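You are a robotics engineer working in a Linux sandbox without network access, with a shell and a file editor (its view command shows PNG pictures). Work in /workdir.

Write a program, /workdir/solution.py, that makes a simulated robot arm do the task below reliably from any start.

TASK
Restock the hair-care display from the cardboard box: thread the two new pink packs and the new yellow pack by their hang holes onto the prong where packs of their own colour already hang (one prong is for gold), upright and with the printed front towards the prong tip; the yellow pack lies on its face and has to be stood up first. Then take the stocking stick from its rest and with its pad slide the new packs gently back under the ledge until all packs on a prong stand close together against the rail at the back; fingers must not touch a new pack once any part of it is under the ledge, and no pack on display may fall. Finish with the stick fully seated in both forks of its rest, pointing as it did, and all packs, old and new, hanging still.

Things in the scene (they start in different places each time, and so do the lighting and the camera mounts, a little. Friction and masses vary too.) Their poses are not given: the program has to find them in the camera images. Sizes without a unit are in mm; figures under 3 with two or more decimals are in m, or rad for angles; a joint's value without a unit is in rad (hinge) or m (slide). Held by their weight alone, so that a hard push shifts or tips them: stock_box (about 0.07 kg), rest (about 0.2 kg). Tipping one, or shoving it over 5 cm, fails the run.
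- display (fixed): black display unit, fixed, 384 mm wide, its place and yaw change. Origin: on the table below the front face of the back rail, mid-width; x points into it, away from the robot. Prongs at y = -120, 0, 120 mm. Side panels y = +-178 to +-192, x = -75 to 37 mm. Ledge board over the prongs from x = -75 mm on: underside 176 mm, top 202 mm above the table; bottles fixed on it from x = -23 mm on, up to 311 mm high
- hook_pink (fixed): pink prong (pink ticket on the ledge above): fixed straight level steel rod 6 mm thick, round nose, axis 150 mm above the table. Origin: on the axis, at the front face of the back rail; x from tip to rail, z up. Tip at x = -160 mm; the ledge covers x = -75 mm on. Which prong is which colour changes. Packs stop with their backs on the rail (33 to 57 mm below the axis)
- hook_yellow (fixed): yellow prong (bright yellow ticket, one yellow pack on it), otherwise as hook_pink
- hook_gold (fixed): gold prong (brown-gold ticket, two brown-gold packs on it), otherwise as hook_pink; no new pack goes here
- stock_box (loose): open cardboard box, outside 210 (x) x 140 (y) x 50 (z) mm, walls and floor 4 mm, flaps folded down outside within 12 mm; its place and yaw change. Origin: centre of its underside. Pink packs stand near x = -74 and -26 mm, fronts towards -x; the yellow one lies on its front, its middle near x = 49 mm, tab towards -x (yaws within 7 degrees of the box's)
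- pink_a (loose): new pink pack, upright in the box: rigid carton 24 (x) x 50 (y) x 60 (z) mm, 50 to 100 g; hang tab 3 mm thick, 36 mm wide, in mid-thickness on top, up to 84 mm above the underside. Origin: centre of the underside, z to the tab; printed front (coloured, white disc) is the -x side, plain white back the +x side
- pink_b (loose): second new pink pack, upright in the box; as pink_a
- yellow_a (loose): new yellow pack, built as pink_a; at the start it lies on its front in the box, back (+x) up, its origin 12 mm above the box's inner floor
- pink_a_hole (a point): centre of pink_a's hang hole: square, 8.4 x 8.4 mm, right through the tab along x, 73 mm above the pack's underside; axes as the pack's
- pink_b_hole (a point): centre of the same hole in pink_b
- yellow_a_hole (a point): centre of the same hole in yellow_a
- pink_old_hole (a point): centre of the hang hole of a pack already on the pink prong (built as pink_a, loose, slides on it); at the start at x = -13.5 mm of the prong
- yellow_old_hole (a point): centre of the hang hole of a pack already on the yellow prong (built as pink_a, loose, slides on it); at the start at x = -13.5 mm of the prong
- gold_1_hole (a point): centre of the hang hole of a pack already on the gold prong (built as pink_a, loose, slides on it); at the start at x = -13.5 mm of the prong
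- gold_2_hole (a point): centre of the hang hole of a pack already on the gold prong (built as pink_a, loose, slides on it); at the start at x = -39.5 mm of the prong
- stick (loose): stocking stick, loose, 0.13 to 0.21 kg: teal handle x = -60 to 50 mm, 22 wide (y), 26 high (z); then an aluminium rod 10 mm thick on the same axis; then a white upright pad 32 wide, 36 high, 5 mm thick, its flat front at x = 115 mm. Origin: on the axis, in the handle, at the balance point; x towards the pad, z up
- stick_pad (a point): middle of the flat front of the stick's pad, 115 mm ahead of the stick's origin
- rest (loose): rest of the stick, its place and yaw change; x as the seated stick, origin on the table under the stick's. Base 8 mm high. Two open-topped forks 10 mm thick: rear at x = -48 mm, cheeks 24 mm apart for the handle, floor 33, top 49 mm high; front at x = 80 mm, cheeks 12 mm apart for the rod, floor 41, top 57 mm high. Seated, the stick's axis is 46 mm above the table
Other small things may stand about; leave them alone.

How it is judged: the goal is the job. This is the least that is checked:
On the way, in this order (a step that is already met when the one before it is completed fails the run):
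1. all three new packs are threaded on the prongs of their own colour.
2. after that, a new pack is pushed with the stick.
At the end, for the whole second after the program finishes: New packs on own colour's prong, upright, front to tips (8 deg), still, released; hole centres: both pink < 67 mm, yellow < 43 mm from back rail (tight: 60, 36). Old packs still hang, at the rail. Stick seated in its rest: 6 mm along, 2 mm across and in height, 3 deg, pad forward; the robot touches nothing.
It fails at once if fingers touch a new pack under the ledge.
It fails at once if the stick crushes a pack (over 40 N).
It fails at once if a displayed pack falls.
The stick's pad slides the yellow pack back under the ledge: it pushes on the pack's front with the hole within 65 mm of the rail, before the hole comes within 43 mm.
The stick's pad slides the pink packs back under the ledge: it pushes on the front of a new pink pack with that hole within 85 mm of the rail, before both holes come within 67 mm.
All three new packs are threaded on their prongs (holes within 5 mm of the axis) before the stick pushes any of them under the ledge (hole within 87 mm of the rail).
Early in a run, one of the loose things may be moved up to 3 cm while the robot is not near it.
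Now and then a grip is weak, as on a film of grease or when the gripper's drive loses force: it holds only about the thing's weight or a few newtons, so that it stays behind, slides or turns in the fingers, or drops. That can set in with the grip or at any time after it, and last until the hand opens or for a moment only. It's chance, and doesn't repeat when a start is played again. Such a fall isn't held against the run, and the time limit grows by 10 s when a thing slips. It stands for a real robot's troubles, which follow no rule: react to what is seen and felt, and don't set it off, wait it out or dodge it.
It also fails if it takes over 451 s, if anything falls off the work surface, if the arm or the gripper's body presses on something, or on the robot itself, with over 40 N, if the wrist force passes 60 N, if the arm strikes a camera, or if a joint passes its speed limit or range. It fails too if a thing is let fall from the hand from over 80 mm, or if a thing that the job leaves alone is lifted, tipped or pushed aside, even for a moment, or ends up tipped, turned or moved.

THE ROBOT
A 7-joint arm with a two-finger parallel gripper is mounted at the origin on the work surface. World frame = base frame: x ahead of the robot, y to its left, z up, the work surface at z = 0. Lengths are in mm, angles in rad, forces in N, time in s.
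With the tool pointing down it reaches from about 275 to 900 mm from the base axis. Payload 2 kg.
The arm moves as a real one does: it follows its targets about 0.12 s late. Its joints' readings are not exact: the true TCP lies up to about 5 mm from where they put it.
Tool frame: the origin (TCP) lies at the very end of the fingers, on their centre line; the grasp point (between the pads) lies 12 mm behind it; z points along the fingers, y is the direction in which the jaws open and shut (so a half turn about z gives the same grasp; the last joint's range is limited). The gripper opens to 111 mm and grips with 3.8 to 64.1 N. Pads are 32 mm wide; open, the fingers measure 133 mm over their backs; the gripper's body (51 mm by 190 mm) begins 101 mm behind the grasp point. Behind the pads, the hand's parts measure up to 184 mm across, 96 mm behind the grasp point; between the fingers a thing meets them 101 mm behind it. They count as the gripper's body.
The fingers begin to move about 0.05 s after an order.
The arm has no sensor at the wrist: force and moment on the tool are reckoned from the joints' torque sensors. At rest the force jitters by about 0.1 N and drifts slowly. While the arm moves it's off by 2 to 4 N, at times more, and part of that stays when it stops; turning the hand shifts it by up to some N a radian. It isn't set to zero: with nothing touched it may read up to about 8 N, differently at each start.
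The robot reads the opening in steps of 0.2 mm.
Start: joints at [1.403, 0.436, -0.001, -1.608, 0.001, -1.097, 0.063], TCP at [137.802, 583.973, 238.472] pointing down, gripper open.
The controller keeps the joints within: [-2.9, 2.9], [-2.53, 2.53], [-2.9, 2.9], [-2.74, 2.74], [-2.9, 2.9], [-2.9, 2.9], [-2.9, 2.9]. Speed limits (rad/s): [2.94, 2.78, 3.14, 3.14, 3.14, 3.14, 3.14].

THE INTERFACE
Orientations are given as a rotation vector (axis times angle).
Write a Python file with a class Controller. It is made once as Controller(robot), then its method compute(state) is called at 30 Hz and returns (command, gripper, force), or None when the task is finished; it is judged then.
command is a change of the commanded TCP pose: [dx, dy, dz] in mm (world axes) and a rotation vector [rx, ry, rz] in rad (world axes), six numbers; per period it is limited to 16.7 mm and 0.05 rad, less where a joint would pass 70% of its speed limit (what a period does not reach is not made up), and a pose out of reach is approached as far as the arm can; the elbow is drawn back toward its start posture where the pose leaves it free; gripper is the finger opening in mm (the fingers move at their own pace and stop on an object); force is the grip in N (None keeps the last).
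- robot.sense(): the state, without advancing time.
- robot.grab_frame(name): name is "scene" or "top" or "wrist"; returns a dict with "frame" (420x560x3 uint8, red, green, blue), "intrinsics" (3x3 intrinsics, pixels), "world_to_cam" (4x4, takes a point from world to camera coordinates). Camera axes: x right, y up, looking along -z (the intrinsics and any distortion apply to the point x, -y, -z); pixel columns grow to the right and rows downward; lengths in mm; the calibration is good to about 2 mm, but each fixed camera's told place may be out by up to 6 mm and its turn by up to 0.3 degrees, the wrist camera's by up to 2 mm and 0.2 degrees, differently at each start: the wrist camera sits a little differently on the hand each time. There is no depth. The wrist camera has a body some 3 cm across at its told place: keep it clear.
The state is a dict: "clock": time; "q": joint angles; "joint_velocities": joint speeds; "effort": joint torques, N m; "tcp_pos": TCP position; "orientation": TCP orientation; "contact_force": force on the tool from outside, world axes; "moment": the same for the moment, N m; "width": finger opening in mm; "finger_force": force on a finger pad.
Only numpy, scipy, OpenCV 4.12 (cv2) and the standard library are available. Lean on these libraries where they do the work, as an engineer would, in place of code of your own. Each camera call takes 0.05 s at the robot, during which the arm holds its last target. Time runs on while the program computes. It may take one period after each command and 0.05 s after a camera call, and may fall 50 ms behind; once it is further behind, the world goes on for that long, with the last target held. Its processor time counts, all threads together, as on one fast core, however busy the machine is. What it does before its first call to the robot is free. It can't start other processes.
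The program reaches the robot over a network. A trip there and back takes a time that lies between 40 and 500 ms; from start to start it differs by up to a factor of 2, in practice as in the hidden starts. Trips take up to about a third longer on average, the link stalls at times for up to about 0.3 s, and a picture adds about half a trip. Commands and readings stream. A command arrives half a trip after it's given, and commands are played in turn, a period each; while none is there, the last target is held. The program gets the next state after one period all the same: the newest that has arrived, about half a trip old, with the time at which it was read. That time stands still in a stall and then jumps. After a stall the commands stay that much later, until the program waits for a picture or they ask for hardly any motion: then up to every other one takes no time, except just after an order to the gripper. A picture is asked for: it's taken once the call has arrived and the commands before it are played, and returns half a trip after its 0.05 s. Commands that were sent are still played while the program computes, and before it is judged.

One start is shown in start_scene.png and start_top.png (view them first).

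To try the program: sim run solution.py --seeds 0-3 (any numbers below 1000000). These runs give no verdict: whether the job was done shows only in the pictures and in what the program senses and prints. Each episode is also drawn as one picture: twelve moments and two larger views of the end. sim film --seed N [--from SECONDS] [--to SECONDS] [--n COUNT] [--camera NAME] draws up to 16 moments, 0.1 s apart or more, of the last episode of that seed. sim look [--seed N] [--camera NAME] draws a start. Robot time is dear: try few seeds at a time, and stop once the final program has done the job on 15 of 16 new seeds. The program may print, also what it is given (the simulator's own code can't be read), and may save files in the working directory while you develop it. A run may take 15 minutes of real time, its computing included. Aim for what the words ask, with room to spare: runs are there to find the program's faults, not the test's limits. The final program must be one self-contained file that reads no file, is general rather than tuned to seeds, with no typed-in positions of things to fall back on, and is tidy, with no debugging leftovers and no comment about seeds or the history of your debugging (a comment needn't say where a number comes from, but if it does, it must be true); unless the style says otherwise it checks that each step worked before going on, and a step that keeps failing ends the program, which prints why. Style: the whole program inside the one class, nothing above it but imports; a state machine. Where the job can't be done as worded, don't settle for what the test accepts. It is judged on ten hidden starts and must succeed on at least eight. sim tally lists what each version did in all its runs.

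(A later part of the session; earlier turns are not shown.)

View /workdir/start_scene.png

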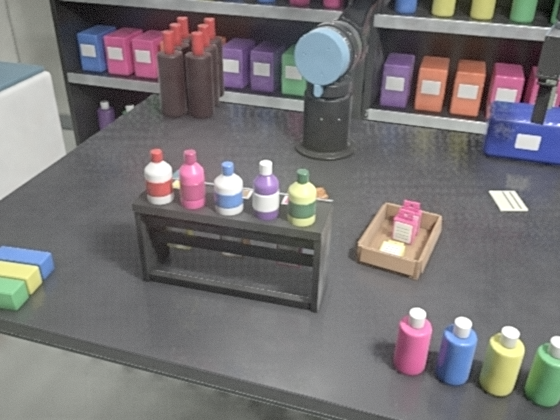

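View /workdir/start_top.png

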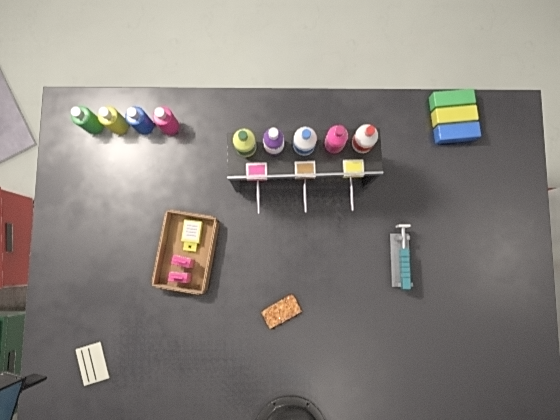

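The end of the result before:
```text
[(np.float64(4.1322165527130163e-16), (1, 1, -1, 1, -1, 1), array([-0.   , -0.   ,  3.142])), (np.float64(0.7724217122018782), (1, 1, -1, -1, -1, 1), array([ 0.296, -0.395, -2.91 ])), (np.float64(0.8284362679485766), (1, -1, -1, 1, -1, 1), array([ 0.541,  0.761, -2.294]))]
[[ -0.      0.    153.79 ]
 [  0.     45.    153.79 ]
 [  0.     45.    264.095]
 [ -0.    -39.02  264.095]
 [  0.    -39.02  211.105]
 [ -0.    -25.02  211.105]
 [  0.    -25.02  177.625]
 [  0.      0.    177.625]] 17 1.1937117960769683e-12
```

```bash
cd /workdir; cat > dev/arm.py <<'E'
import numpy as np
from scipy.spatial.transform import Rotation as Rot
AX=np.array([[0,0,1],[0,1,0],[0,0,1],[0,-1,0],[0,0,1],[0,-1,0],[0,0,1]],float)
LK=np.array([[0,0,307.58],[0,90,0],[0,0,528.19],[0,-78.04,0],[0,0,422.21],[0,-50.04,0],[0,0,355.25]])
# link i applied after joint i
LK=np.array([[0,90,307.58],[0,0,528.19],[0,-78.04,0],[0,0,422.21],[0,-50.04,0],[0,0,355.25],[0,0,0]])
Q0=np.array([1.403,0.436,-0.001,-1.608,0.001,-1.097,0.063])
LIM=np.array([2.9,2.53,2.9,2.74,2.9,2.9,2.9]); VM=np.array([2.94,2.78,3.14,3.14,3.14,3.14,3.14])
import cv2
def fk(q):
    R=np.eye(3);p=np.zeros(3);os=[];zs=[]
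    for i in range(7):
        os.append(p);zs.append(R@AX[i]); R=R@cv2.Rodrigues(AX[i]*q[i])[0]; p=p+R@LK[i]
    os=np.array(os);zs=np.array(zs)
    J=np.vstack([np.cross(zs,p-os).T/1000,zs.T])
    return p,R@np.diag([-1,-1,1.]),J,os
def ikstep(q,p,R,k=0.02,lam=0.01,W=np.ones(7),it=3):
    for i in range(it):
        pp,RR,J,_=fk(q)
        e=np.r_[(p-pp)/1000,cv2.Rodrigues(R@RR.T)[0].ravel()]
        Ji=(W[:,None]*J.T)@np.linalg.inv(J@(W[:,None]*J.T)+lam**2*np.eye(6))
        dq=Ji@e
        if i==0: dq+=(np.eye(7)-Ji@J)@((Q0-q)*k)
        q=np.clip(q+dq,-LIM,LIM)
    return q
E
cat > dev/kin2.py <<'E'
import pickle,sys; sys.path.insert(0,'dev')
from arm import *
np.set_printoptions(precision=3,suppress=True,linewidth=160)
log,pics=pickle.load(open('log/p1.pkl','rb'))
print(fk(log[500][0]['q'])[0],log[500][0]['tcp_pos'])
# null-space motion in the log
Q=np.array([l[0]['q'] for l in log]);T=np.array([l[0]['clock'] for l in log])
for i in range(0,len(Q)-15,15):
    q=(Q[i]+Q[i+15])/2
    J=fk(q)[2]; n=np.linalg.svd(J)[2][-1]; n*=np.sign(n[2])
    print(i,round(T[i],1),q,'null v %.4f'%(n@(Q[i+15]-Q[i])/15),'pull %.3f'%(n@(Q0-q)),n*(Q0-q),'|dq| %.3f'%np.linalg.norm(Q[i+15]-Q[i]))
E
python3 dev/kin2.py
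```

```text
[ 518.843 -119.482  118.217] [ 518.843 -119.482  118.217]
0 0.0 [ 1.403  0.437 -0.001 -1.609  0.001 -1.097  0.063] null v -0.0000 pull 0.000 [ 0.  0.  0. -0. -0.  0. -0.] |dq| 0.000
15 0.4 [ 1.403  0.437 -0.001 -1.609  0.001 -1.097  0.063] null v 0.0000 pull 0.000 [ 0.  0.  0. -0. -0.  0. -0.] |dq| 0.000
30 1.7 [ 1.396  0.432 -0.012 -1.619  0.006 -1.091  0.076] null v 0.0001 pull -0.000 [-0.004 -0.001  0.008 -0.002  0.002 -0.    -0.004] |dq| 0.047
45 2.2 [ 1.355  0.417 -0.061 -1.659  0.028 -1.067  0.134] null v 0.0007 pull -0.006 [-0.024 -0.003  0.042 -0.008  0.009 -0.001 -0.021] |dq| 0.155
60 2.7 [ 1.256  0.405 -0.146 -1.71   0.067 -1.03   0.239] null v 0.0019 pull -0.027 [-0.074 -0.005  0.101 -0.016  0.023 -0.002 -0.053] |dq| 0.216
75 3.2 [ 1.109  0.421 -0.229 -1.728  0.11  -1.003  0.357] null v 0.0032 pull -0.066 [-0.143 -0.003  0.156 -0.018  0.04  -0.004 -0.095] |dq| 0.219
90 3.7 [ 0.962  0.458 -0.27  -1.706  0.14  -0.996  0.46 ] null v 0.0041 pull -0.118 [-0.203  0.004  0.181 -0.014  0.055 -0.006 -0.135] |dq| 0.169
105 4.2 [ 0.87   0.479 -0.263 -1.684  0.142 -0.996  0.526] null v 0.0042 pull -0.177 [-0.241  0.008  0.175 -0.011  0.057 -0.006 -0.16 ] |dq| 0.077
120 4.7 [ 0.827  0.475 -0.227 -1.685  0.122 -0.995  0.558] null v 0.0043 pull -0.242 [-0.264  0.007  0.152 -0.012  0.048 -0.005 -0.169] |dq| 0.064
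135 6.4 [ 0.843  0.459 -0.217 -1.741  0.075 -0.909  0.61 ] null v 0.0027 pull -0.304 [-0.259  0.004  0.142 -0.02   0.031 -0.008 -0.194] |dq| 0.234
150 6.9 [ 1.063  0.501 -0.369 -1.921 -0.06  -0.571  0.818] null v 0.0010 pull -0.376 [-0.125  0.012  0.189 -0.044 -0.034 -0.008 -0.366] |dq| 0.844
165 7.4 [ 1.264  0.561 -0.523 -2.055 -0.162 -0.302  0.993] null v -0.0002 pull -0.610 [-0.029  0.017  0.151 -0.051 -0.111 -0.016 -0.571] |dq| 0.051
180 8.3 [ 1.352  0.613 -0.613 -2.081 -0.158 -0.218  1.042] null v -0.0003 pull -0.698 [-0.007  0.02   0.118 -0.049 -0.112 -0.031 -0.636] |dq| 0.287
195 8.8 [ 1.568  0.813 -0.805 -2.15  -0.06  -0.014  1.118] null v -0.0039 pull -0.905 [ 0.001  0.003  0.004 -0.045 -0.043 -0.088 -0.737] |dq| 0.594
210 9.3 [ 1.705  0.964 -0.919 -2.193  0.065  0.12   1.123] null v 0.0059 pull 0.980 [ 0.009  0.037  0.059  0.045 -0.044  0.116  0.758] |dq| 0.089
225 10.6 [ 1.769  1.101 -0.949 -2.212  0.214  0.2    1.112] null v 0.0043 pull 0.950 [ 0.015  0.077  0.082  0.045 -0.14   0.108  0.763] |dq| 0.437
240 11.1 [ 1.845  1.264 -0.982 -2.235  0.373  0.293  1.116] null v 0.0046 pull 0.933 [ 0.023  0.143  0.109  0.044 -0.235  0.07   0.779] |dq| 0.102
255 12.4 [ 1.842  1.269 -0.976 -2.243  0.413  0.315  1.085] null v 0.0017 pull 0.896 [ 0.025  0.155  0.116  0.043 -0.257  0.054  0.759] |dq| 0.054
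270 12.9 [ 1.695  1.11  -0.925 -2.325  0.316  0.405  0.99 ] null v 0.0061 pull 0.966 [ 0.024  0.157  0.16   0.046 -0.189  0.088  0.681] |dq| 0.527
285 13.4 [ 1.404  0.835 -0.841 -2.422  0.137  0.48   0.805] null v 0.0119 pull 0.994 [ 0.     0.107  0.211  0.044 -0.078  0.185  0.525] |dq| 0.489
300 13.9 [ 1.225  0.671 -0.766 -2.44   0.11   0.459  0.619] null v 0.0154 pull 0.797 [-0.032  0.06   0.221  0.039 -0.062  0.187  0.385] |dq| 0.232
315 15.2 [ 1.158  0.626 -0.706 -2.442  0.168  0.459  0.508] null v 0.0050 pull 0.612 [-0.052  0.047  0.219  0.033 -0.093  0.152  0.306] |dq| 0.117
330 15.7 [ 0.862  0.6   -0.591 -2.494  0.036  0.589  0.437] null v 0.0091 pull 0.587 [-0.167  0.046  0.252  0.01  -0.017  0.227  0.235] |dq| 0.661
345 16.2 [ 0.551  0.579 -0.469 -2.544 -0.107  0.711  0.367] null v 0.0067 pull 0.456 [-0.336  0.04   0.246 -0.019  0.043  0.315  0.167] |dq| 0.140
360 17.9 [ 0.491  0.585 -0.426 -2.563 -0.096  0.777  0.326] null v 0.0015 pull 0.353 [-0.384  0.042  0.234 -0.028  0.035  0.315  0.139] |dq| 0.135
375 18.4 [ 0.443  0.743 -0.352 -2.64  -0.002  1.132  0.302] null v -0.0010 pull 0.270 [-0.429  0.098  0.205 -0.052  0.001  0.324  0.123] |dq| 0.705
390 18.9 [ 0.403  0.884 -0.29  -2.703  0.072  1.436  0.291] null v -0.0000 pull 0.203 [-0.452  0.149  0.172 -0.071 -0.012  0.295  0.122] |dq| 0.012
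405 20.2 [ 0.408  1.086 -0.272 -2.72   0.176  1.748  0.377] null v -0.0165 pull 0.183 [-0.434  0.225  0.153 -0.086 -0.006  0.143  0.189] |dq| 0.786
420 20.7 [ 0.409  1.287 -0.249 -2.736  0.284  2.068  0.465] null v 0.0003 pull 0.095 [-0.4    0.278  0.126 -0.103  0.038 -0.113  0.269] |dq| 0.031
435 22.0 [ 0.405  1.265 -0.312 -2.735  0.208  2.019  0.474] null v -0.0027 pull 0.352 [-0.387  0.301  0.157 -0.094  0.024  0.078  0.273] |dq| 0.247
450 22.5 [ 0.381  1.113 -0.62  -2.651 -0.226  1.646  0.548] null v 0.0001 pull 1.454 [-0.314  0.33   0.307 -0.045  0.008  0.896  0.272] |dq| 1.114
465 23.0 [ 0.325  0.904 -0.842 -2.537 -0.645  1.21   0.613] null v 0.0144 pull 1.860 [-0.257  0.234  0.42  -0.02   0.098  1.16   0.226] |dq| 0.333
480 23.5 [ 0.266  0.79  -0.775 -2.509 -0.696  1.046  0.576] null v 0.0115 pull 1.559 [-0.34   0.16   0.414 -0.027  0.129  1.019  0.205] |dq| 0.172
495 24.5 [ 0.156  0.687 -0.688 -2.491 -0.767  0.913  0.545] null v 0.0135 pull 1.223 [-0.458  0.1    0.396 -0.038  0.152  0.892  0.18 ] |dq| 0.343
510 25.0 [-0.121  0.55  -0.577 -2.389 -1.172  0.696  0.72 ] null v 0.0201 pull 0.613 [-0.732  0.036  0.378 -0.062  0.086  0.774  0.132] |dq| 0.894
525 25.5 [-0.383  0.452 -0.429 -2.313 -1.533  0.53   0.914] null v 0.0159 pull -0.340 [-1.001  0.004  0.297 -0.072 -0.155  0.581  0.006] |dq| 0.251
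540 26.6 [-0.462  0.421 -0.338 -2.299 -1.682  0.471  1.043] null v 0.0060 pull -0.805 [-1.079 -0.003  0.234 -0.073 -0.296  0.49  -0.078] |dq| 0.309
555 26.9 [-0.298  0.506 -0.519 -2.114 -2.099  0.6    1.507] null v -0.0042 pull -1.390 [-0.822  0.015  0.315 -0.032 -0.886  0.46  -0.439] |dq| 1.177
570 27.6 [-0.066  0.668 -0.794 -1.883 -2.422  0.837  1.9  ] null v -0.0114 pull -1.600 [-0.503  0.066  0.438 -0.004 -1.271  0.433 -0.759] |dq| 0.345
585 29.3 [-0.001  0.743 -0.887 -1.819 -2.429  0.935  1.936] null v -0.0018 pull -1.417 [-0.417  0.097  0.485 -0.001 -1.284  0.486 -0.783] |dq| 0.029
600 29.8 [ 0.016  0.759 -0.912 -1.817 -2.413  0.989  1.988] null v -0.0016 pull -1.296 [-0.402  0.107  0.504 -0.001 -1.243  0.532 -0.793] |dq| 0.150
615 30.2 [ 0.037  0.778 -0.93  -1.834 -2.388  1.123  2.179] null v 0.0023 pull -1.072 [-0.4    0.121  0.533 -0.002 -1.12   0.638 -0.841] |dq| 0.332
630 30.8 [ 0.028  0.768 -0.898 -1.883 -2.363  1.239  2.409] null v 0.0072 pull -0.922 [-0.44   0.12   0.534 -0.006 -0.973  0.735 -0.892] |dq| 0.219
645 31.3 [-0.015  0.726 -0.819 -1.92  -2.381  1.247  2.534] null v 0.0101 pull -1.045 [-0.515  0.098  0.502 -0.01  -0.92   0.711 -0.911] |dq| 0.152
660 32.3 [-0.045  0.695 -0.757 -1.923 -2.424  1.223  2.581] null v 0.0034 pull -1.235 [-0.564  0.081  0.472 -0.012 -0.933  0.643 -0.923] |dq| 0.057
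675 32.8 [ 0.021  0.716 -0.718 -1.875 -2.505  1.253  2.648] null v 0.0019 pull -1.393 [-0.54   0.084  0.453 -0.011 -0.977  0.582 -0.984] |dq| 0.250
690 33.3 [ 0.189  0.807 -0.665 -1.743 -2.638  1.37   2.747] null v -0.0012 pull -1.563 [-0.455  0.105  0.428 -0.006 -1.046  0.5   -1.089] |dq| 0.384
705 33.8 [ 0.346  0.921 -0.623 -1.593 -2.736  1.517  2.804] null v -0.0033 pull -1.644 [-0.373  0.131  0.41   0.001 -1.09   0.438 -1.161] |dq| 0.242
720 34.3 [ 0.414  0.982 -0.625 -1.522 -2.759  1.592  2.803] null v -0.0032 pull -1.619 [-0.333  0.148  0.415  0.004 -1.101  0.429 -1.18 ] |dq| 0.055
735 35.7 [ 0.428  0.994 -0.641 -1.514 -2.751  1.603  2.791] null v -0.0006 pull -1.579 [-0.322  0.153  0.425  0.004 -1.099  0.439 -1.178] |dq| 0.009
750 36.2 [ 0.449  0.981 -0.654 -1.527 -2.755  1.579  2.768] null v -0.0016 pull -1.582 [-0.315  0.152  0.432  0.003 -1.113  0.427 -1.168] |dq| 0.087
765 36.7 [ 0.53   0.921 -0.692 -1.589 -2.775  1.469  2.686] null v -0.0042 pull -1.638 [-0.29   0.139  0.448  0.001 -1.172  0.372 -1.136] |dq| 0.285
780 37.2 [ 0.693  0.813 -0.777 -1.723 -2.796  1.244  2.532] null v -0.0092 pull -1.754 [-0.234  0.113  0.474 -0.002 -1.292  0.286 -1.099] |dq| 0.460
795 37.7 [ 0.904  0.694 -0.899 -1.912 -2.777  0.938  2.322] null v -0.0141 pull -1.944 [-0.153  0.079  0.48   0.002 -1.469  0.212 -1.095] |dq| 0.539
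810 38.2 [ 1.091  0.609 -1.018 -2.097 -2.676  0.646  2.066] null v -0.0192 pull -2.137 [-0.08   0.05   0.423  0.015 -1.63   0.179 -1.093] |dq| 0.476
825 38.7 [ 1.204  0.589 -1.103 -2.213 -2.498  0.484  1.811] null v -0.0202 pull -2.084 [-0.04   0.041  0.349  0.025 -1.641  0.2   -1.017] |dq| 0.340
```

```bash
cd /workdir; cat > dev/kin3.py <<'E'
import pickle,sys; sys.path.insert(0,'dev')
from arm import *
np.set_printoptions(precision=4,suppress=True,linewidth=160)
log,pics=pickle.load(open('log/p1.pkl','rb'))
Q=np.array([l[0]['q'] for l in log]);T=np.array([l[0]['clock'] for l in log])
P=np.array([l[1] for l in log]);O=Rot.from_rotvec([l[2] for l in log])
rows=[]
for i in range(15,len(Q)-3,3):
    q=(Q[i]+Q[i+3])/2; dt=T[i+3]-T[i]
    if dt>0.14 or dt<0.06: continue
    J=fk(q)[2]; n=np.linalg.svd(J)[2][-1]; n*=np.sign(n[2])
    dq=(Q[i+3]-Q[i])/dt/30
    rows.append((i,n@dq,n*(Q0-q),np.linalg.norm(dq-n*(n@dq)),np.linalg.norm((J@dq)[:3])*1000,np.linalg.norm((J@dq)[3:]),q[3]))
for r in rows:
    if 440<r[0]<620: print(r[0],'%.4f'%r[1],r[2],'%.4f %.2f %.4f'%r[3:6])
R=[r for r in rows if r[3]>0.004 and r[6]>-2.6]
A=np.array([r[2] for r in R]);b=np.array([r[1] for r in R])
w=np.linalg.lstsq(A,b,rcond=None)[0];print(w,np.std(A@w-b),np.std(b))
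E
python3 dev/kin3.py
```

```text
441 -0.0045 [-0.3968  0.2814  0.1316 -0.1017  0.0372 -0.0848  0.274 ] 0.0133 1.24 0.0058
444 -0.0057 [-0.3885  0.2976  0.1493 -0.0967  0.0284  0.0215  0.2773] 0.0283 2.06 0.0100
447 -0.0029 [-0.3767  0.317   0.1752 -0.0887  0.0163  0.189   0.276 ] 0.0472 3.19 0.0163
450 -0.0003 [-0.3559  0.3373  0.2201 -0.0733  0.0021  0.4751  0.2666] 0.0681 4.88 0.0207
453 0.0003 [-0.3219  0.3438  0.274  -0.0536  0.0015  0.7755  0.2531] 0.0820 6.05 0.0234
456 0.0007 [-0.2835  0.3325  0.3239 -0.0368  0.0174  0.9902  0.2443] 0.0806 6.10 0.0230
459 0.0007 [-0.2491  0.3137  0.3647 -0.0255  0.0412  1.1223  0.2397] 0.0717 5.21 0.0227
462 0.0020 [-0.2263  0.2948  0.396  -0.0194  0.0638  1.195   0.2385] 0.0612 4.91 0.0210
465 0.0080 [-0.2153  0.2745  0.4208 -0.0167  0.0828  1.2284  0.2361] 0.0437 3.87 0.0160
468 0.0137 [-0.2213  0.2538  0.4341 -0.0168  0.0949  1.2232  0.2324] 0.0259 2.33 0.0095
471 0.0166 [-0.2391  0.2322  0.4382 -0.0182  0.1041  1.1938  0.2279] 0.0104 1.02 0.0036
474 0.0173 [-0.2625  0.2121  0.436  -0.0203  0.1116  1.154   0.2228] 0.0028 0.42 0.0017
477 0.0172 [-0.2869  0.1946  0.4304 -0.0225  0.1175  1.1118  0.2174] 0.0006 0.26 0.0004
492 0.0001 [-0.3813  0.1354  0.4001 -0.0308  0.1363  0.9476  0.1933] 0.0001 0.03 0.0001
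495 0.0046 [-0.3832  0.1343  0.3989 -0.0309  0.1372  0.9427  0.1923] 0.0016 0.57 0.0019
498 0.0129 [-0.3971  0.1269  0.3937 -0.0322  0.1403  0.9203  0.1883] 0.0031 0.35 0.0016
501 0.0147 [-0.4226  0.1136  0.3878 -0.0346  0.1455  0.8908  0.1822] 0.0144 1.59 0.0034
504 0.0154 [-0.4576  0.0971  0.3865 -0.0379  0.1534  0.8669  0.1757] 0.0291 3.95 0.0072
507 0.0179 [-0.5087  0.0777  0.3878 -0.0426  0.1616  0.8414  0.169 ] 0.0454 6.09 0.0110
510 0.0215 [-0.5761  0.0583  0.3884 -0.0487  0.1619  0.811   0.1619] 0.0582 7.63 0.0130
513 0.0233 [-0.6632  0.0402  0.3851 -0.0559  0.1423  0.7731  0.15  ] 0.0661 8.36 0.0132
516 0.0223 [-0.7645  0.0255  0.3769 -0.0628  0.0853  0.7302  0.1249] 0.0658 8.21 0.0124
519 0.0196 [-0.8483  0.0169  0.366  -0.0663 -0.0026  0.6915  0.0864] 0.0558 6.91 0.0107
522 0.0162 [-0.9039  0.0126  0.3543 -0.067  -0.0934  0.6601  0.0446] 0.0378 4.54 0.0077
525 0.0134 [-0.9404  0.0099  0.3409 -0.0669 -0.1607  0.6328  0.0115] 0.0179 1.84 0.0040
531 -0.0001 [-1.0706 -0.0018  0.2459 -0.0762 -0.1707  0.5238 -0.0106] 0.0002 0.08 0.0002
534 -0.0001 [-1.0702 -0.0018  0.2459 -0.0762 -0.1709  0.5238 -0.0107] 0.0002 0.11 0.0002
537 0.0010 [-1.0706 -0.0019  0.2453 -0.0763 -0.1709  0.5232 -0.0108] 0.0005 0.18 0.0005
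540 0.0077 [-1.0778 -0.0022  0.2383 -0.0769 -0.1739  0.5168 -0.0136] 0.0041 0.52 0.0015
543 0.0100 [-1.0912 -0.0031  0.2263 -0.0772 -0.2015  0.5015 -0.0298] 0.0215 0.42 0.0046
546 0.0086 [-1.0962 -0.0039  0.2195 -0.075  -0.2798  0.4806 -0.0721] 0.0474 0.23 0.0090
558 -0.0005 [-0.7985  0.0098  0.3048 -0.0272 -1.0166  0.3787 -0.5358] 0.0186 1.89 0.0068
561 0.0044 [-0.7681  0.0127  0.3154 -0.0238 -1.0604  0.3751 -0.5741] 0.0364 1.32 0.0113
564 -0.0082 [-0.708   0.0196  0.3436 -0.0174 -1.1321  0.375  -0.6347] 0.0681 2.18 0.0209
567 -0.0103 [-0.624   0.0332  0.3796 -0.0105 -1.2135  0.3812 -0.7031] 0.0622 0.74 0.0248
570 -0.0082 [-0.5545  0.0496  0.4089 -0.0062 -1.2689  0.3916 -0.7541] 0.0457 1.19 0.0213
573 -0.0071 [-0.5066  0.0643  0.4313 -0.0038 -1.2999  0.4019 -0.7859] 0.0288 0.31 0.0141
576 -0.0065 [-0.4793  0.0742  0.4461 -0.0027 -1.3121  0.4116 -0.7999] 0.0149 0.25 0.0074
579 -0.0057 [-0.4637  0.0799  0.4557 -0.0021 -1.3144  0.4209 -0.8039] 0.0053 0.50 0.0027
585 0.0000 [-0.4226  0.095   0.4809 -0.0013 -1.2908  0.4754 -0.7851] 0.0000 0.02 0.0000
588 -0.0001 [-0.4225  0.095   0.481  -0.0013 -1.2908  0.4755 -0.785 ] 0.0001 0.02 0.0001
591 -0.0019 [-0.4216  0.0953  0.482  -0.0013 -1.289   0.4777 -0.7836] 0.0007 0.29 0.0008
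594 -0.0035 [-0.4184  0.0965  0.4847 -0.0012 -1.2852  0.4837 -0.7815] 0.0012 0.17 0.0011
597 -0.0037 [-0.4137  0.0986  0.4882 -0.0011 -1.2802  0.4918 -0.7806] 0.0035 0.76 0.0030
600 -0.0031 [-0.4084  0.1015  0.4929 -0.0011 -1.2713  0.5036 -0.7819] 0.0072 1.55 0.0064
603 -0.0023 [-0.4026  0.1051  0.4993 -0.0011 -1.2577  0.5193 -0.7861] 0.0110 2.21 0.0100
606 -0.0016 [-0.3973  0.109   0.5074 -0.0011 -1.2385  0.5392 -0.7937] 0.0157 3.27 0.0147
609 -0.0009 [-0.3931  0.1128  0.5152 -0.0012 -1.2175  0.5597 -0.8026] 0.0179 3.80 0.0172
618 0.0009 [-0.3902  0.1233  0.5374 -0.0021 -1.1263  0.6388 -0.8413] 0.0118 3.18 0.0131
[-0.0167  0.0024  0.0247  0.1345  0.0209  0.0017 -0.0023] 0.002743492432493879 0.009032057986766748
```

```bash
cd /workdir; cat > dev/kin4.py <<'E'
import pickle,sys; sys.path.insert(0,'dev')
from arm import *
from scipy.optimize import least_squares
np.set_printoptions(precision=4,suppress=True,linewidth=160)
log,pics=pickle.load(open('log/p1.pkl','rb'))
Q=np.array([l[0]['q'] for l in log]);T=np.array([l[0]['clock'] for l in log])
P=np.array([l[1] for l in log]);O=Rot.from_rotvec([l[2] for l in log]).as_matrix()
mv=np.r_[False,(np.abs(np.diff(P,axis=0)).sum(1)+np.abs(np.diff(O,axis=0)).sum((1,2)))>1e-9]
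segs=[];i=0
while i<len(mv):
    if mv[i]:
        j=i
        while j<len(mv) and mv[j]: j+=1
        segs.append((i,j));i=j
    i+=1
def step(q,p,R,w,lam):
    for it in range(2):
        pp,RR,J,_=fk(q)
        e=np.r_[(p-pp)/1000,cv2.Rodrigues(R@RR.T)[0].ravel()]
        Ji=J.T@np.linalg.inv(J@J.T+lam**2*np.eye(6))
        dq=Ji@e
        if it==0: dq+=(np.eye(7)-np.linalg.pinv(J)@J)@((Q0-q)*w)
        q=np.clip(q+dq,-LIM,LIM)
    return q
def res(w,pr=False):
    out=[]
    for k,(i,j) in enumerate(segs):
        q=Q[i-1]
        for t in range(i,j): q=step(q,P[t],O[t],w,0.003)
        e=q-Q[min(j+15,len(Q)-1)]
        if pr: print(k,e,q)
        if k!=7 and k!=8: out.append(e)
    return np.ravel(out)
r=least_squares(res,np.ones(7)*0.01,diff_step=1e-2,max_nfev=8);print(r.x);res(r.x,True)
E
python3 dev/kin4.py
```

```text
[ 0.0002  0.0016  0.0411  0.1817  0.0323  0.0247 -0.0033]
0 [-0.0114 -0.0031  0.0153 -0.004  -0.0076  0.0012  0.0058] [ 0.801   0.4652 -0.1906 -1.6942  0.1017 -0.9918  0.5745]
1 [ 0.0091  0.0085 -0.0129  0.0055  0.039  -0.0009 -0.0362] [ 1.2826  0.5764 -0.5494 -2.0531 -0.1237 -0.2879  0.9652]
2 [-0.0024 -0.0024  0.0031  0.0007  0.0139 -0.0009 -0.0157] [ 1.6988  0.9553 -0.9136 -2.1897  0.1083  0.1167  1.0784]
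3 [-0.0001  0.0011  0.0006 -0.0019 -0.0081  0.002   0.0087] [ 1.852   1.284  -0.9827 -2.2371  0.4068  0.3059  1.1082]
4 [ 0.0047  0.0104 -0.0097 -0.0025 -0.0254  0.005   0.0286] [ 1.2018  0.6481 -0.7411 -2.4368  0.1418  0.4468  0.5647]
5 [-0.0424 -0.0239  0.0527 -0.0027  0.0343 -0.0154 -0.0503] [ 0.4554  0.5469 -0.3853 -2.5507 -0.0833  0.704   0.2883]
6 [-0.0407 -0.0252  0.0494 -0.0056  0.0117 -0.009  -0.0437] [ 0.3639  0.8548 -0.2411 -2.7087  0.0834  1.4257  0.2473]
7 [-0.029  -0.0195  0.0334 -0.0044 -0.0122  0.0034 -0.045 ] [ 0.3776  1.2642 -0.2118 -2.74    0.2783  2.0835  0.4227]
8 [-0.114  -0.1137  0.174  -0.0121  0.0666 -0.1244 -0.1245] [ 0.1241  0.6352 -0.5553 -2.524  -0.6137  0.8819  0.4186]
9 [ 0.0063  0.0044 -0.0074  0.002  -0.001   0.0025  0.0009] [-0.4465  0.4316 -0.3591 -2.3145 -1.5756  0.4931  0.9364]
10 [ 0.0134  0.0174 -0.0272  0.0012  0.0263  0.0125 -0.0211] [ 0.0076  0.7564 -0.9053 -1.818  -2.4102  0.9411  1.9157]
11 [ 0.0092  0.0116 -0.0167  0.0018  0.0105  0.0088 -0.0116] [-0.0339  0.7118 -0.7896 -1.9244 -2.3968  1.2356  2.5546]
12 [-0.007  -0.0032  0.012  -0.0005 -0.0072 -0.0028  0.0068] [ 0.4195  0.9901 -0.6262 -1.5146 -2.7601  1.5998  2.8004]
13 [-0.0058 -0.0096  0.01    0.0005 -0.0164 -0.0076  0.0145] [ 1.2816  0.6825 -1.2129 -2.2602 -2.2129  0.4956  1.5323]
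```

```bash
cd /workdir; cat > dev/z.py <<'E'
import pickle,sys,cv2,numpy as np; sys.path.insert(0,'dev')
from mont import mont
log,pics=pickle.load(open('log/p1.pkl','rb'))
D={(p[0],p[1]):p[2] for p in pics}
def crop(t,c,x,y,w=140,h=105,k=4): return cv2.resize(D[t,c]['frame'][y:y+h,x:x+w,::-1],None,fx=k,fy=k,interpolation=cv2.INTER_NEAREST)
mont([crop('box0','wrist',240,155),crop('box0','wrist',245,25),crop('box45','wrist',245,160),
crop('d45b','wrist',250,40),crop('d45c','wrist',250,60),crop('d75','wrist',250,55),crop('s0','wrist',220,20),crop('s0','wrist',250,210),crop('d75','wrist',110,110),
crop('start','top',200,125,187,140,3),crop('start','top',110,190),crop('start','top',310,190)],'m.png')
E
python3 dev/z.py
```

View /workdir/m.png

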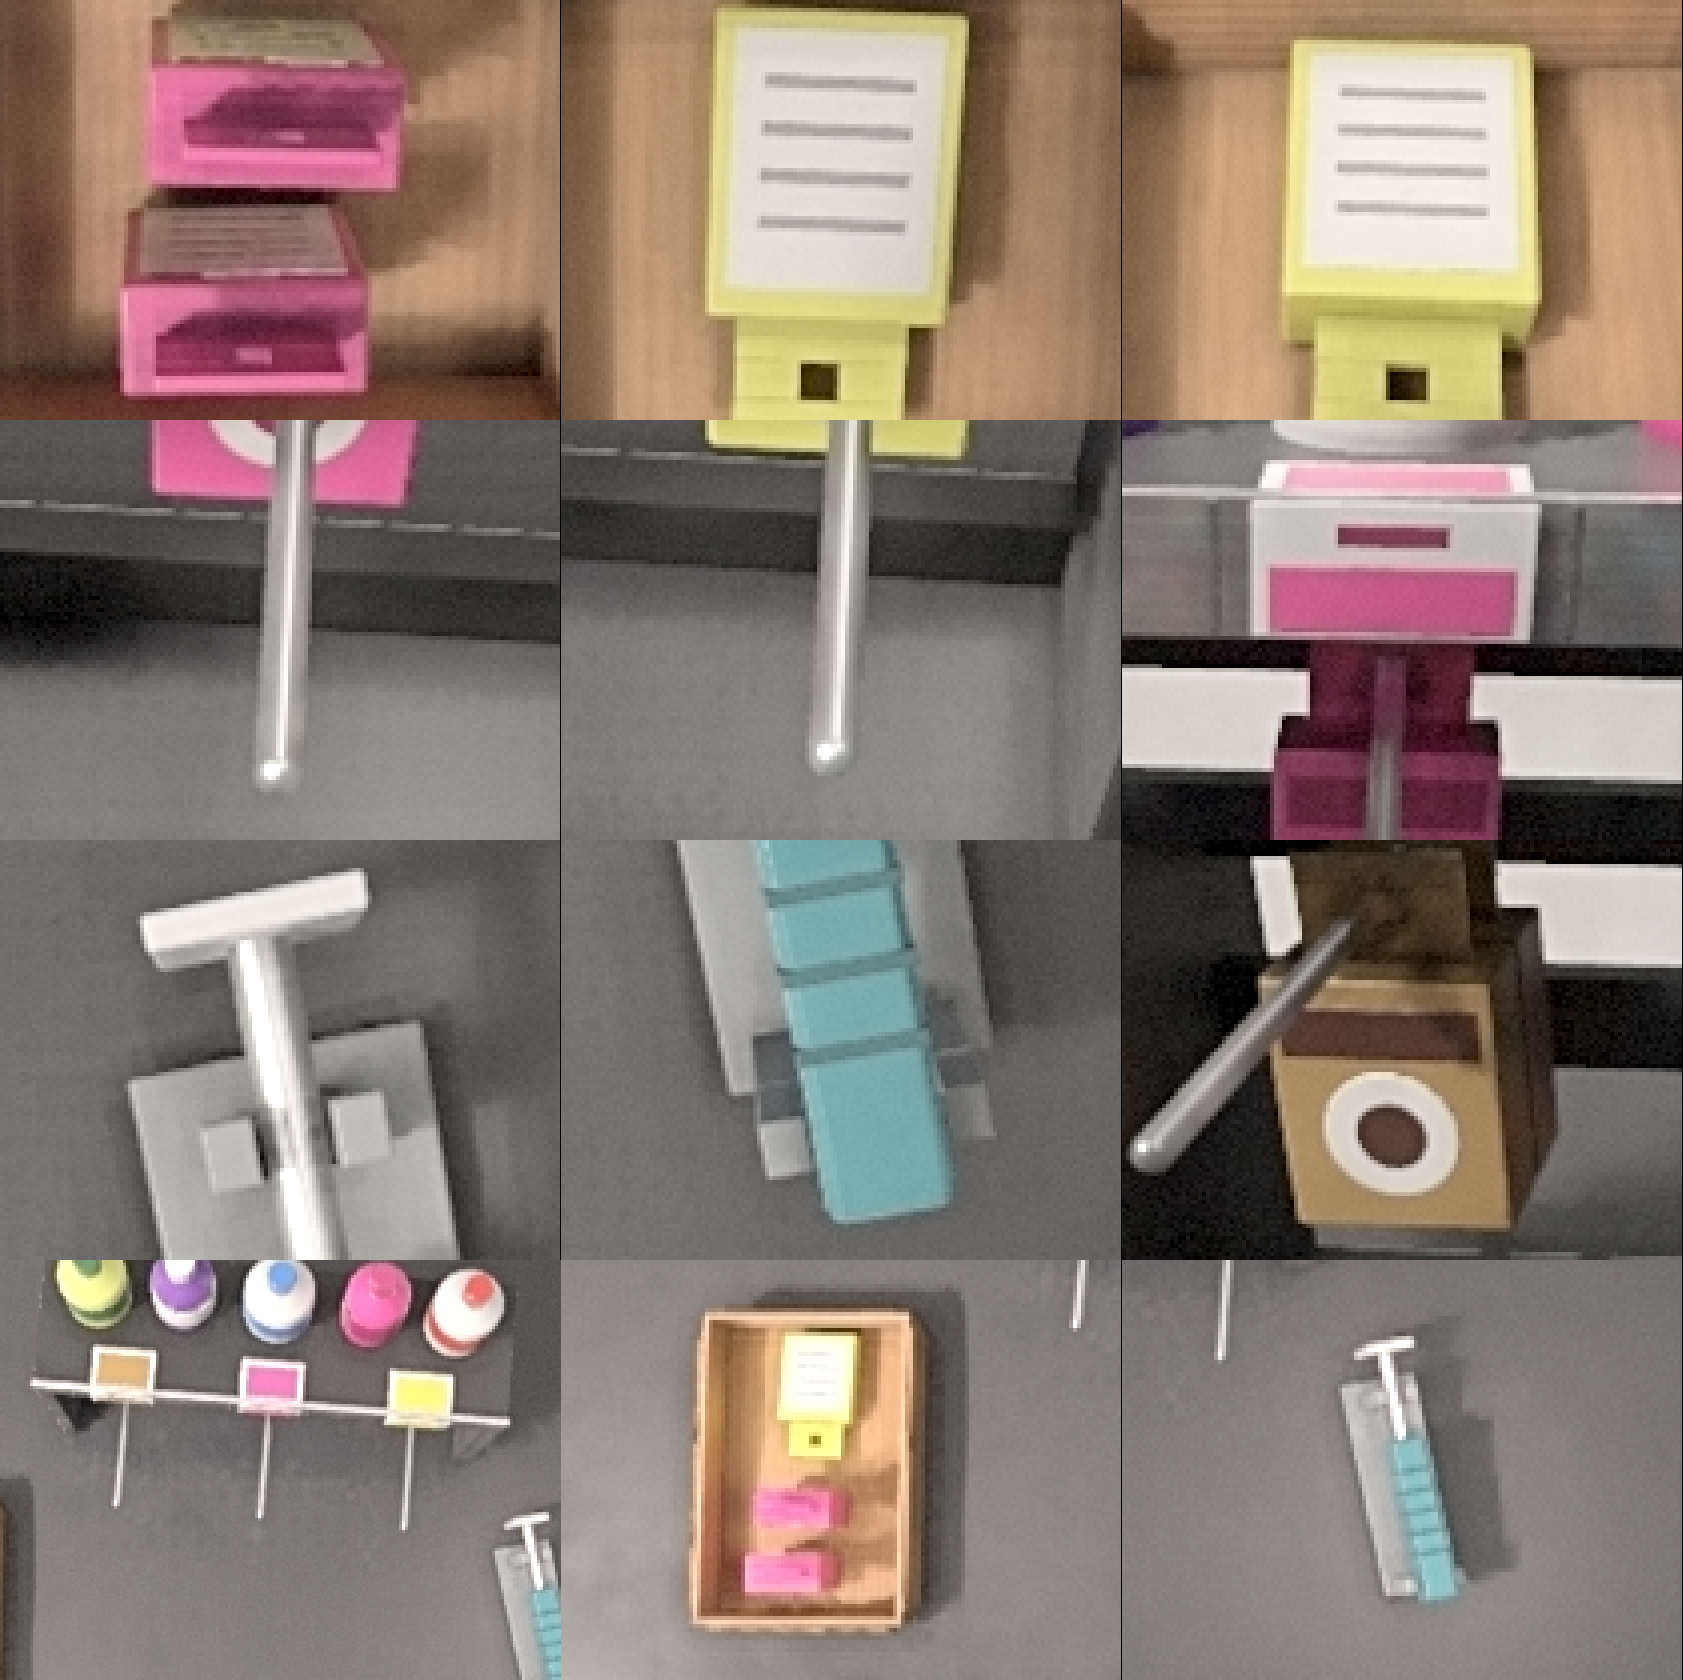

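```bash
cd /workdir; cat > dev/r.py <<'E'
import pickle,sys,cv2,numpy as np
np.set_printoptions(precision=1,suppress=True)
log,pics=pickle.load(open('log/p1.pkl','rb'))
D={(p[0],p[1]):p[2] for p in pics}
def hit(f,u,v,z):
    K=f['intrinsics'];T=np.linalg.inv(f['world_to_cam'])
    d=T[:3,:3]@np.array([(u-K[0,2])/K[0,0],-(v-K[1,2])/K[1,1],-1]);return T[:3,3]+d*(z-T[2,3])/d[2]
def h(t,c,x,y,u,v,z,k=4): 
    p=hit(D[t,c],x+u/k-.5,y+v/k-.5,z);print(t,p);return p
for u,v in [(122,288),(368,285),(122,393),(368,393),(152,70),(403,72),(148,187),(400,189)]: h('box0','wrist',240,155,u,v,64)
print('yellow')
for u,v in [(716,8),(968,14),(706,314),(946,324)]: h('box0','wrist',245,25,u-560,v,28)
for u,v in [(1294,40),(1532,44),(1283,296),(1540,302)]: h('box45','wrist',245,160,u-1120,v,28)
print('label')
for u,v in [(736,28),(948,33),(725,290),(930,297),(765,79),(915,86),(762,127),(760,175),(758,222)]: h('box0','wrist',245,25,u-560,v,28)
print('prongs')
h('d45b','wrist',250,40,277,772-420,150);h('d45b','wrist',250,40,294,0,150);h('d45c','wrist',250,60,829-560,752-420,150)
for u,v in [(116,1505),(261,1517),(405,1529),(32,1382),(508,1421)]: h('start','top',200,125,u,v-1260,150 if v>1500 else 202,3)
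print('tickets')
for u,v in [(94,1347),(156,1352),(92,1386),(154,1390),(242,1358),(305,1362)]: h('start','top',200,125,u,v-1260,202,3)
print('stick')
for u,v in [(142,915),(365,870)]: h('s0','wrist',220,20,u,v-840,64)
for u,v in [(835,1222),(950,1207)]: h('s0','wrist',250,210,u-560,v-840,59)
print('rest')
for u,v in [(130,1080),(420,1022)]: h('s0','wrist',220,20,u,v-840,8)
for u,v in [(203,1127),(252,1117),(212,1192),(262,1184),(332,1101),(382,1092),(390,1155)]: h('s0','wrist',220,20,u,v-840,57)
for u,v in [(730,1095)]: h('s0','wrist',250,210,u-560,v-840,8)
for u,v in [(760,1122),(768,1178),(810,1173),(996,1137),(988,1080)]: h('s0','wrist',250,210,u-560,v-840,49)
E
python3 dev/r.py
```

```text
box0 [444.7 342.   64. ]
box0 [445.4 293.   64. ]
box0 [422.4 342.1  64. ]
box0 [422.4 292.3  64. ]
box0 [488.9 335.9  64. ]
box0 [488.5 287.5  64. ]
box0 [465.5 336.7  64. ]
box0 [465.2 287.3  64. ]
yellow
box0 [598.1 331.4  28. ]
box0 [597.  281.8  28. ]
box0 [539.5 333.3  28. ]
box0 [537.5 284.   28. ]
box45 [597.  327.4  28. ]
box45 [595.8 278.1  28. ]
box45 [538.  329.8  28. ]
box45 [536.6 281.   28. ]
label
box0 [594.4 327.4  28. ]
box0 [593.5 285.6  28. ]
box0 [544.2 329.5  28. ]
box0 [542.9 287.5  28. ]
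box0 [584.9 321.6  28. ]
box0 [583.7 291.8  28. ]
box0 [575.9 322.1  28. ]
box0 [566.7 322.5  28. ]
box0 [557.6 322.8  28. ]
prongs
d45b [580.4  -4.9 150. ]
d45b [644.3  -9.7 150. ]
d45c [ 570.9 -124.7  150. ]
start [595.5 114.4 150. ]
start [584.6  -6.4 150. ]
start [ 573.7 -126.3  150. ]
start [688.8 177.5 202. ]
start [ 654.4 -204.   202. ]
tickets
start [717.2 127.8 202. ]
start [712.8  77.9 202. ]
start [685.2 129.3 202. ]
start [681.6  79.5 202. ]
start [707.4   8.7 202. ]
start [703.7 -42.  202. ]
stick
s0 [ 588.9 -232.6   64. ]
s0 [ 594.9 -264.    64. ]
s0 [ 420.1 -272.3   59. ]
s0 [ 422.9 -291.6   59. ]
rest
s0 [ 567.3 -226.7    8. ]
s0 [ 577.  -277.3    8. ]
s0 [ 559.8 -240.8   57. ]
s0 [ 561.3 -248.2   57. ]
s0 [ 550.3 -242.1   57. ]
s0 [ 551.5 -249.7   57. ]
s0 [ 563.6 -260.1   57. ]
s0 [ 564.9 -267.5   57. ]
s0 [ 555.8 -268.9   57. ]
s0 [ 420.6 -255.5    8. ]
s0 [ 433.8 -259.9   49. ]
s0 [ 423.2 -261.3   49. ]
s0 [ 424.1 -268.6   49. ]
s0 [ 431.  -300.6   49. ]
s0 [ 441.6 -298.8   49. ]
```

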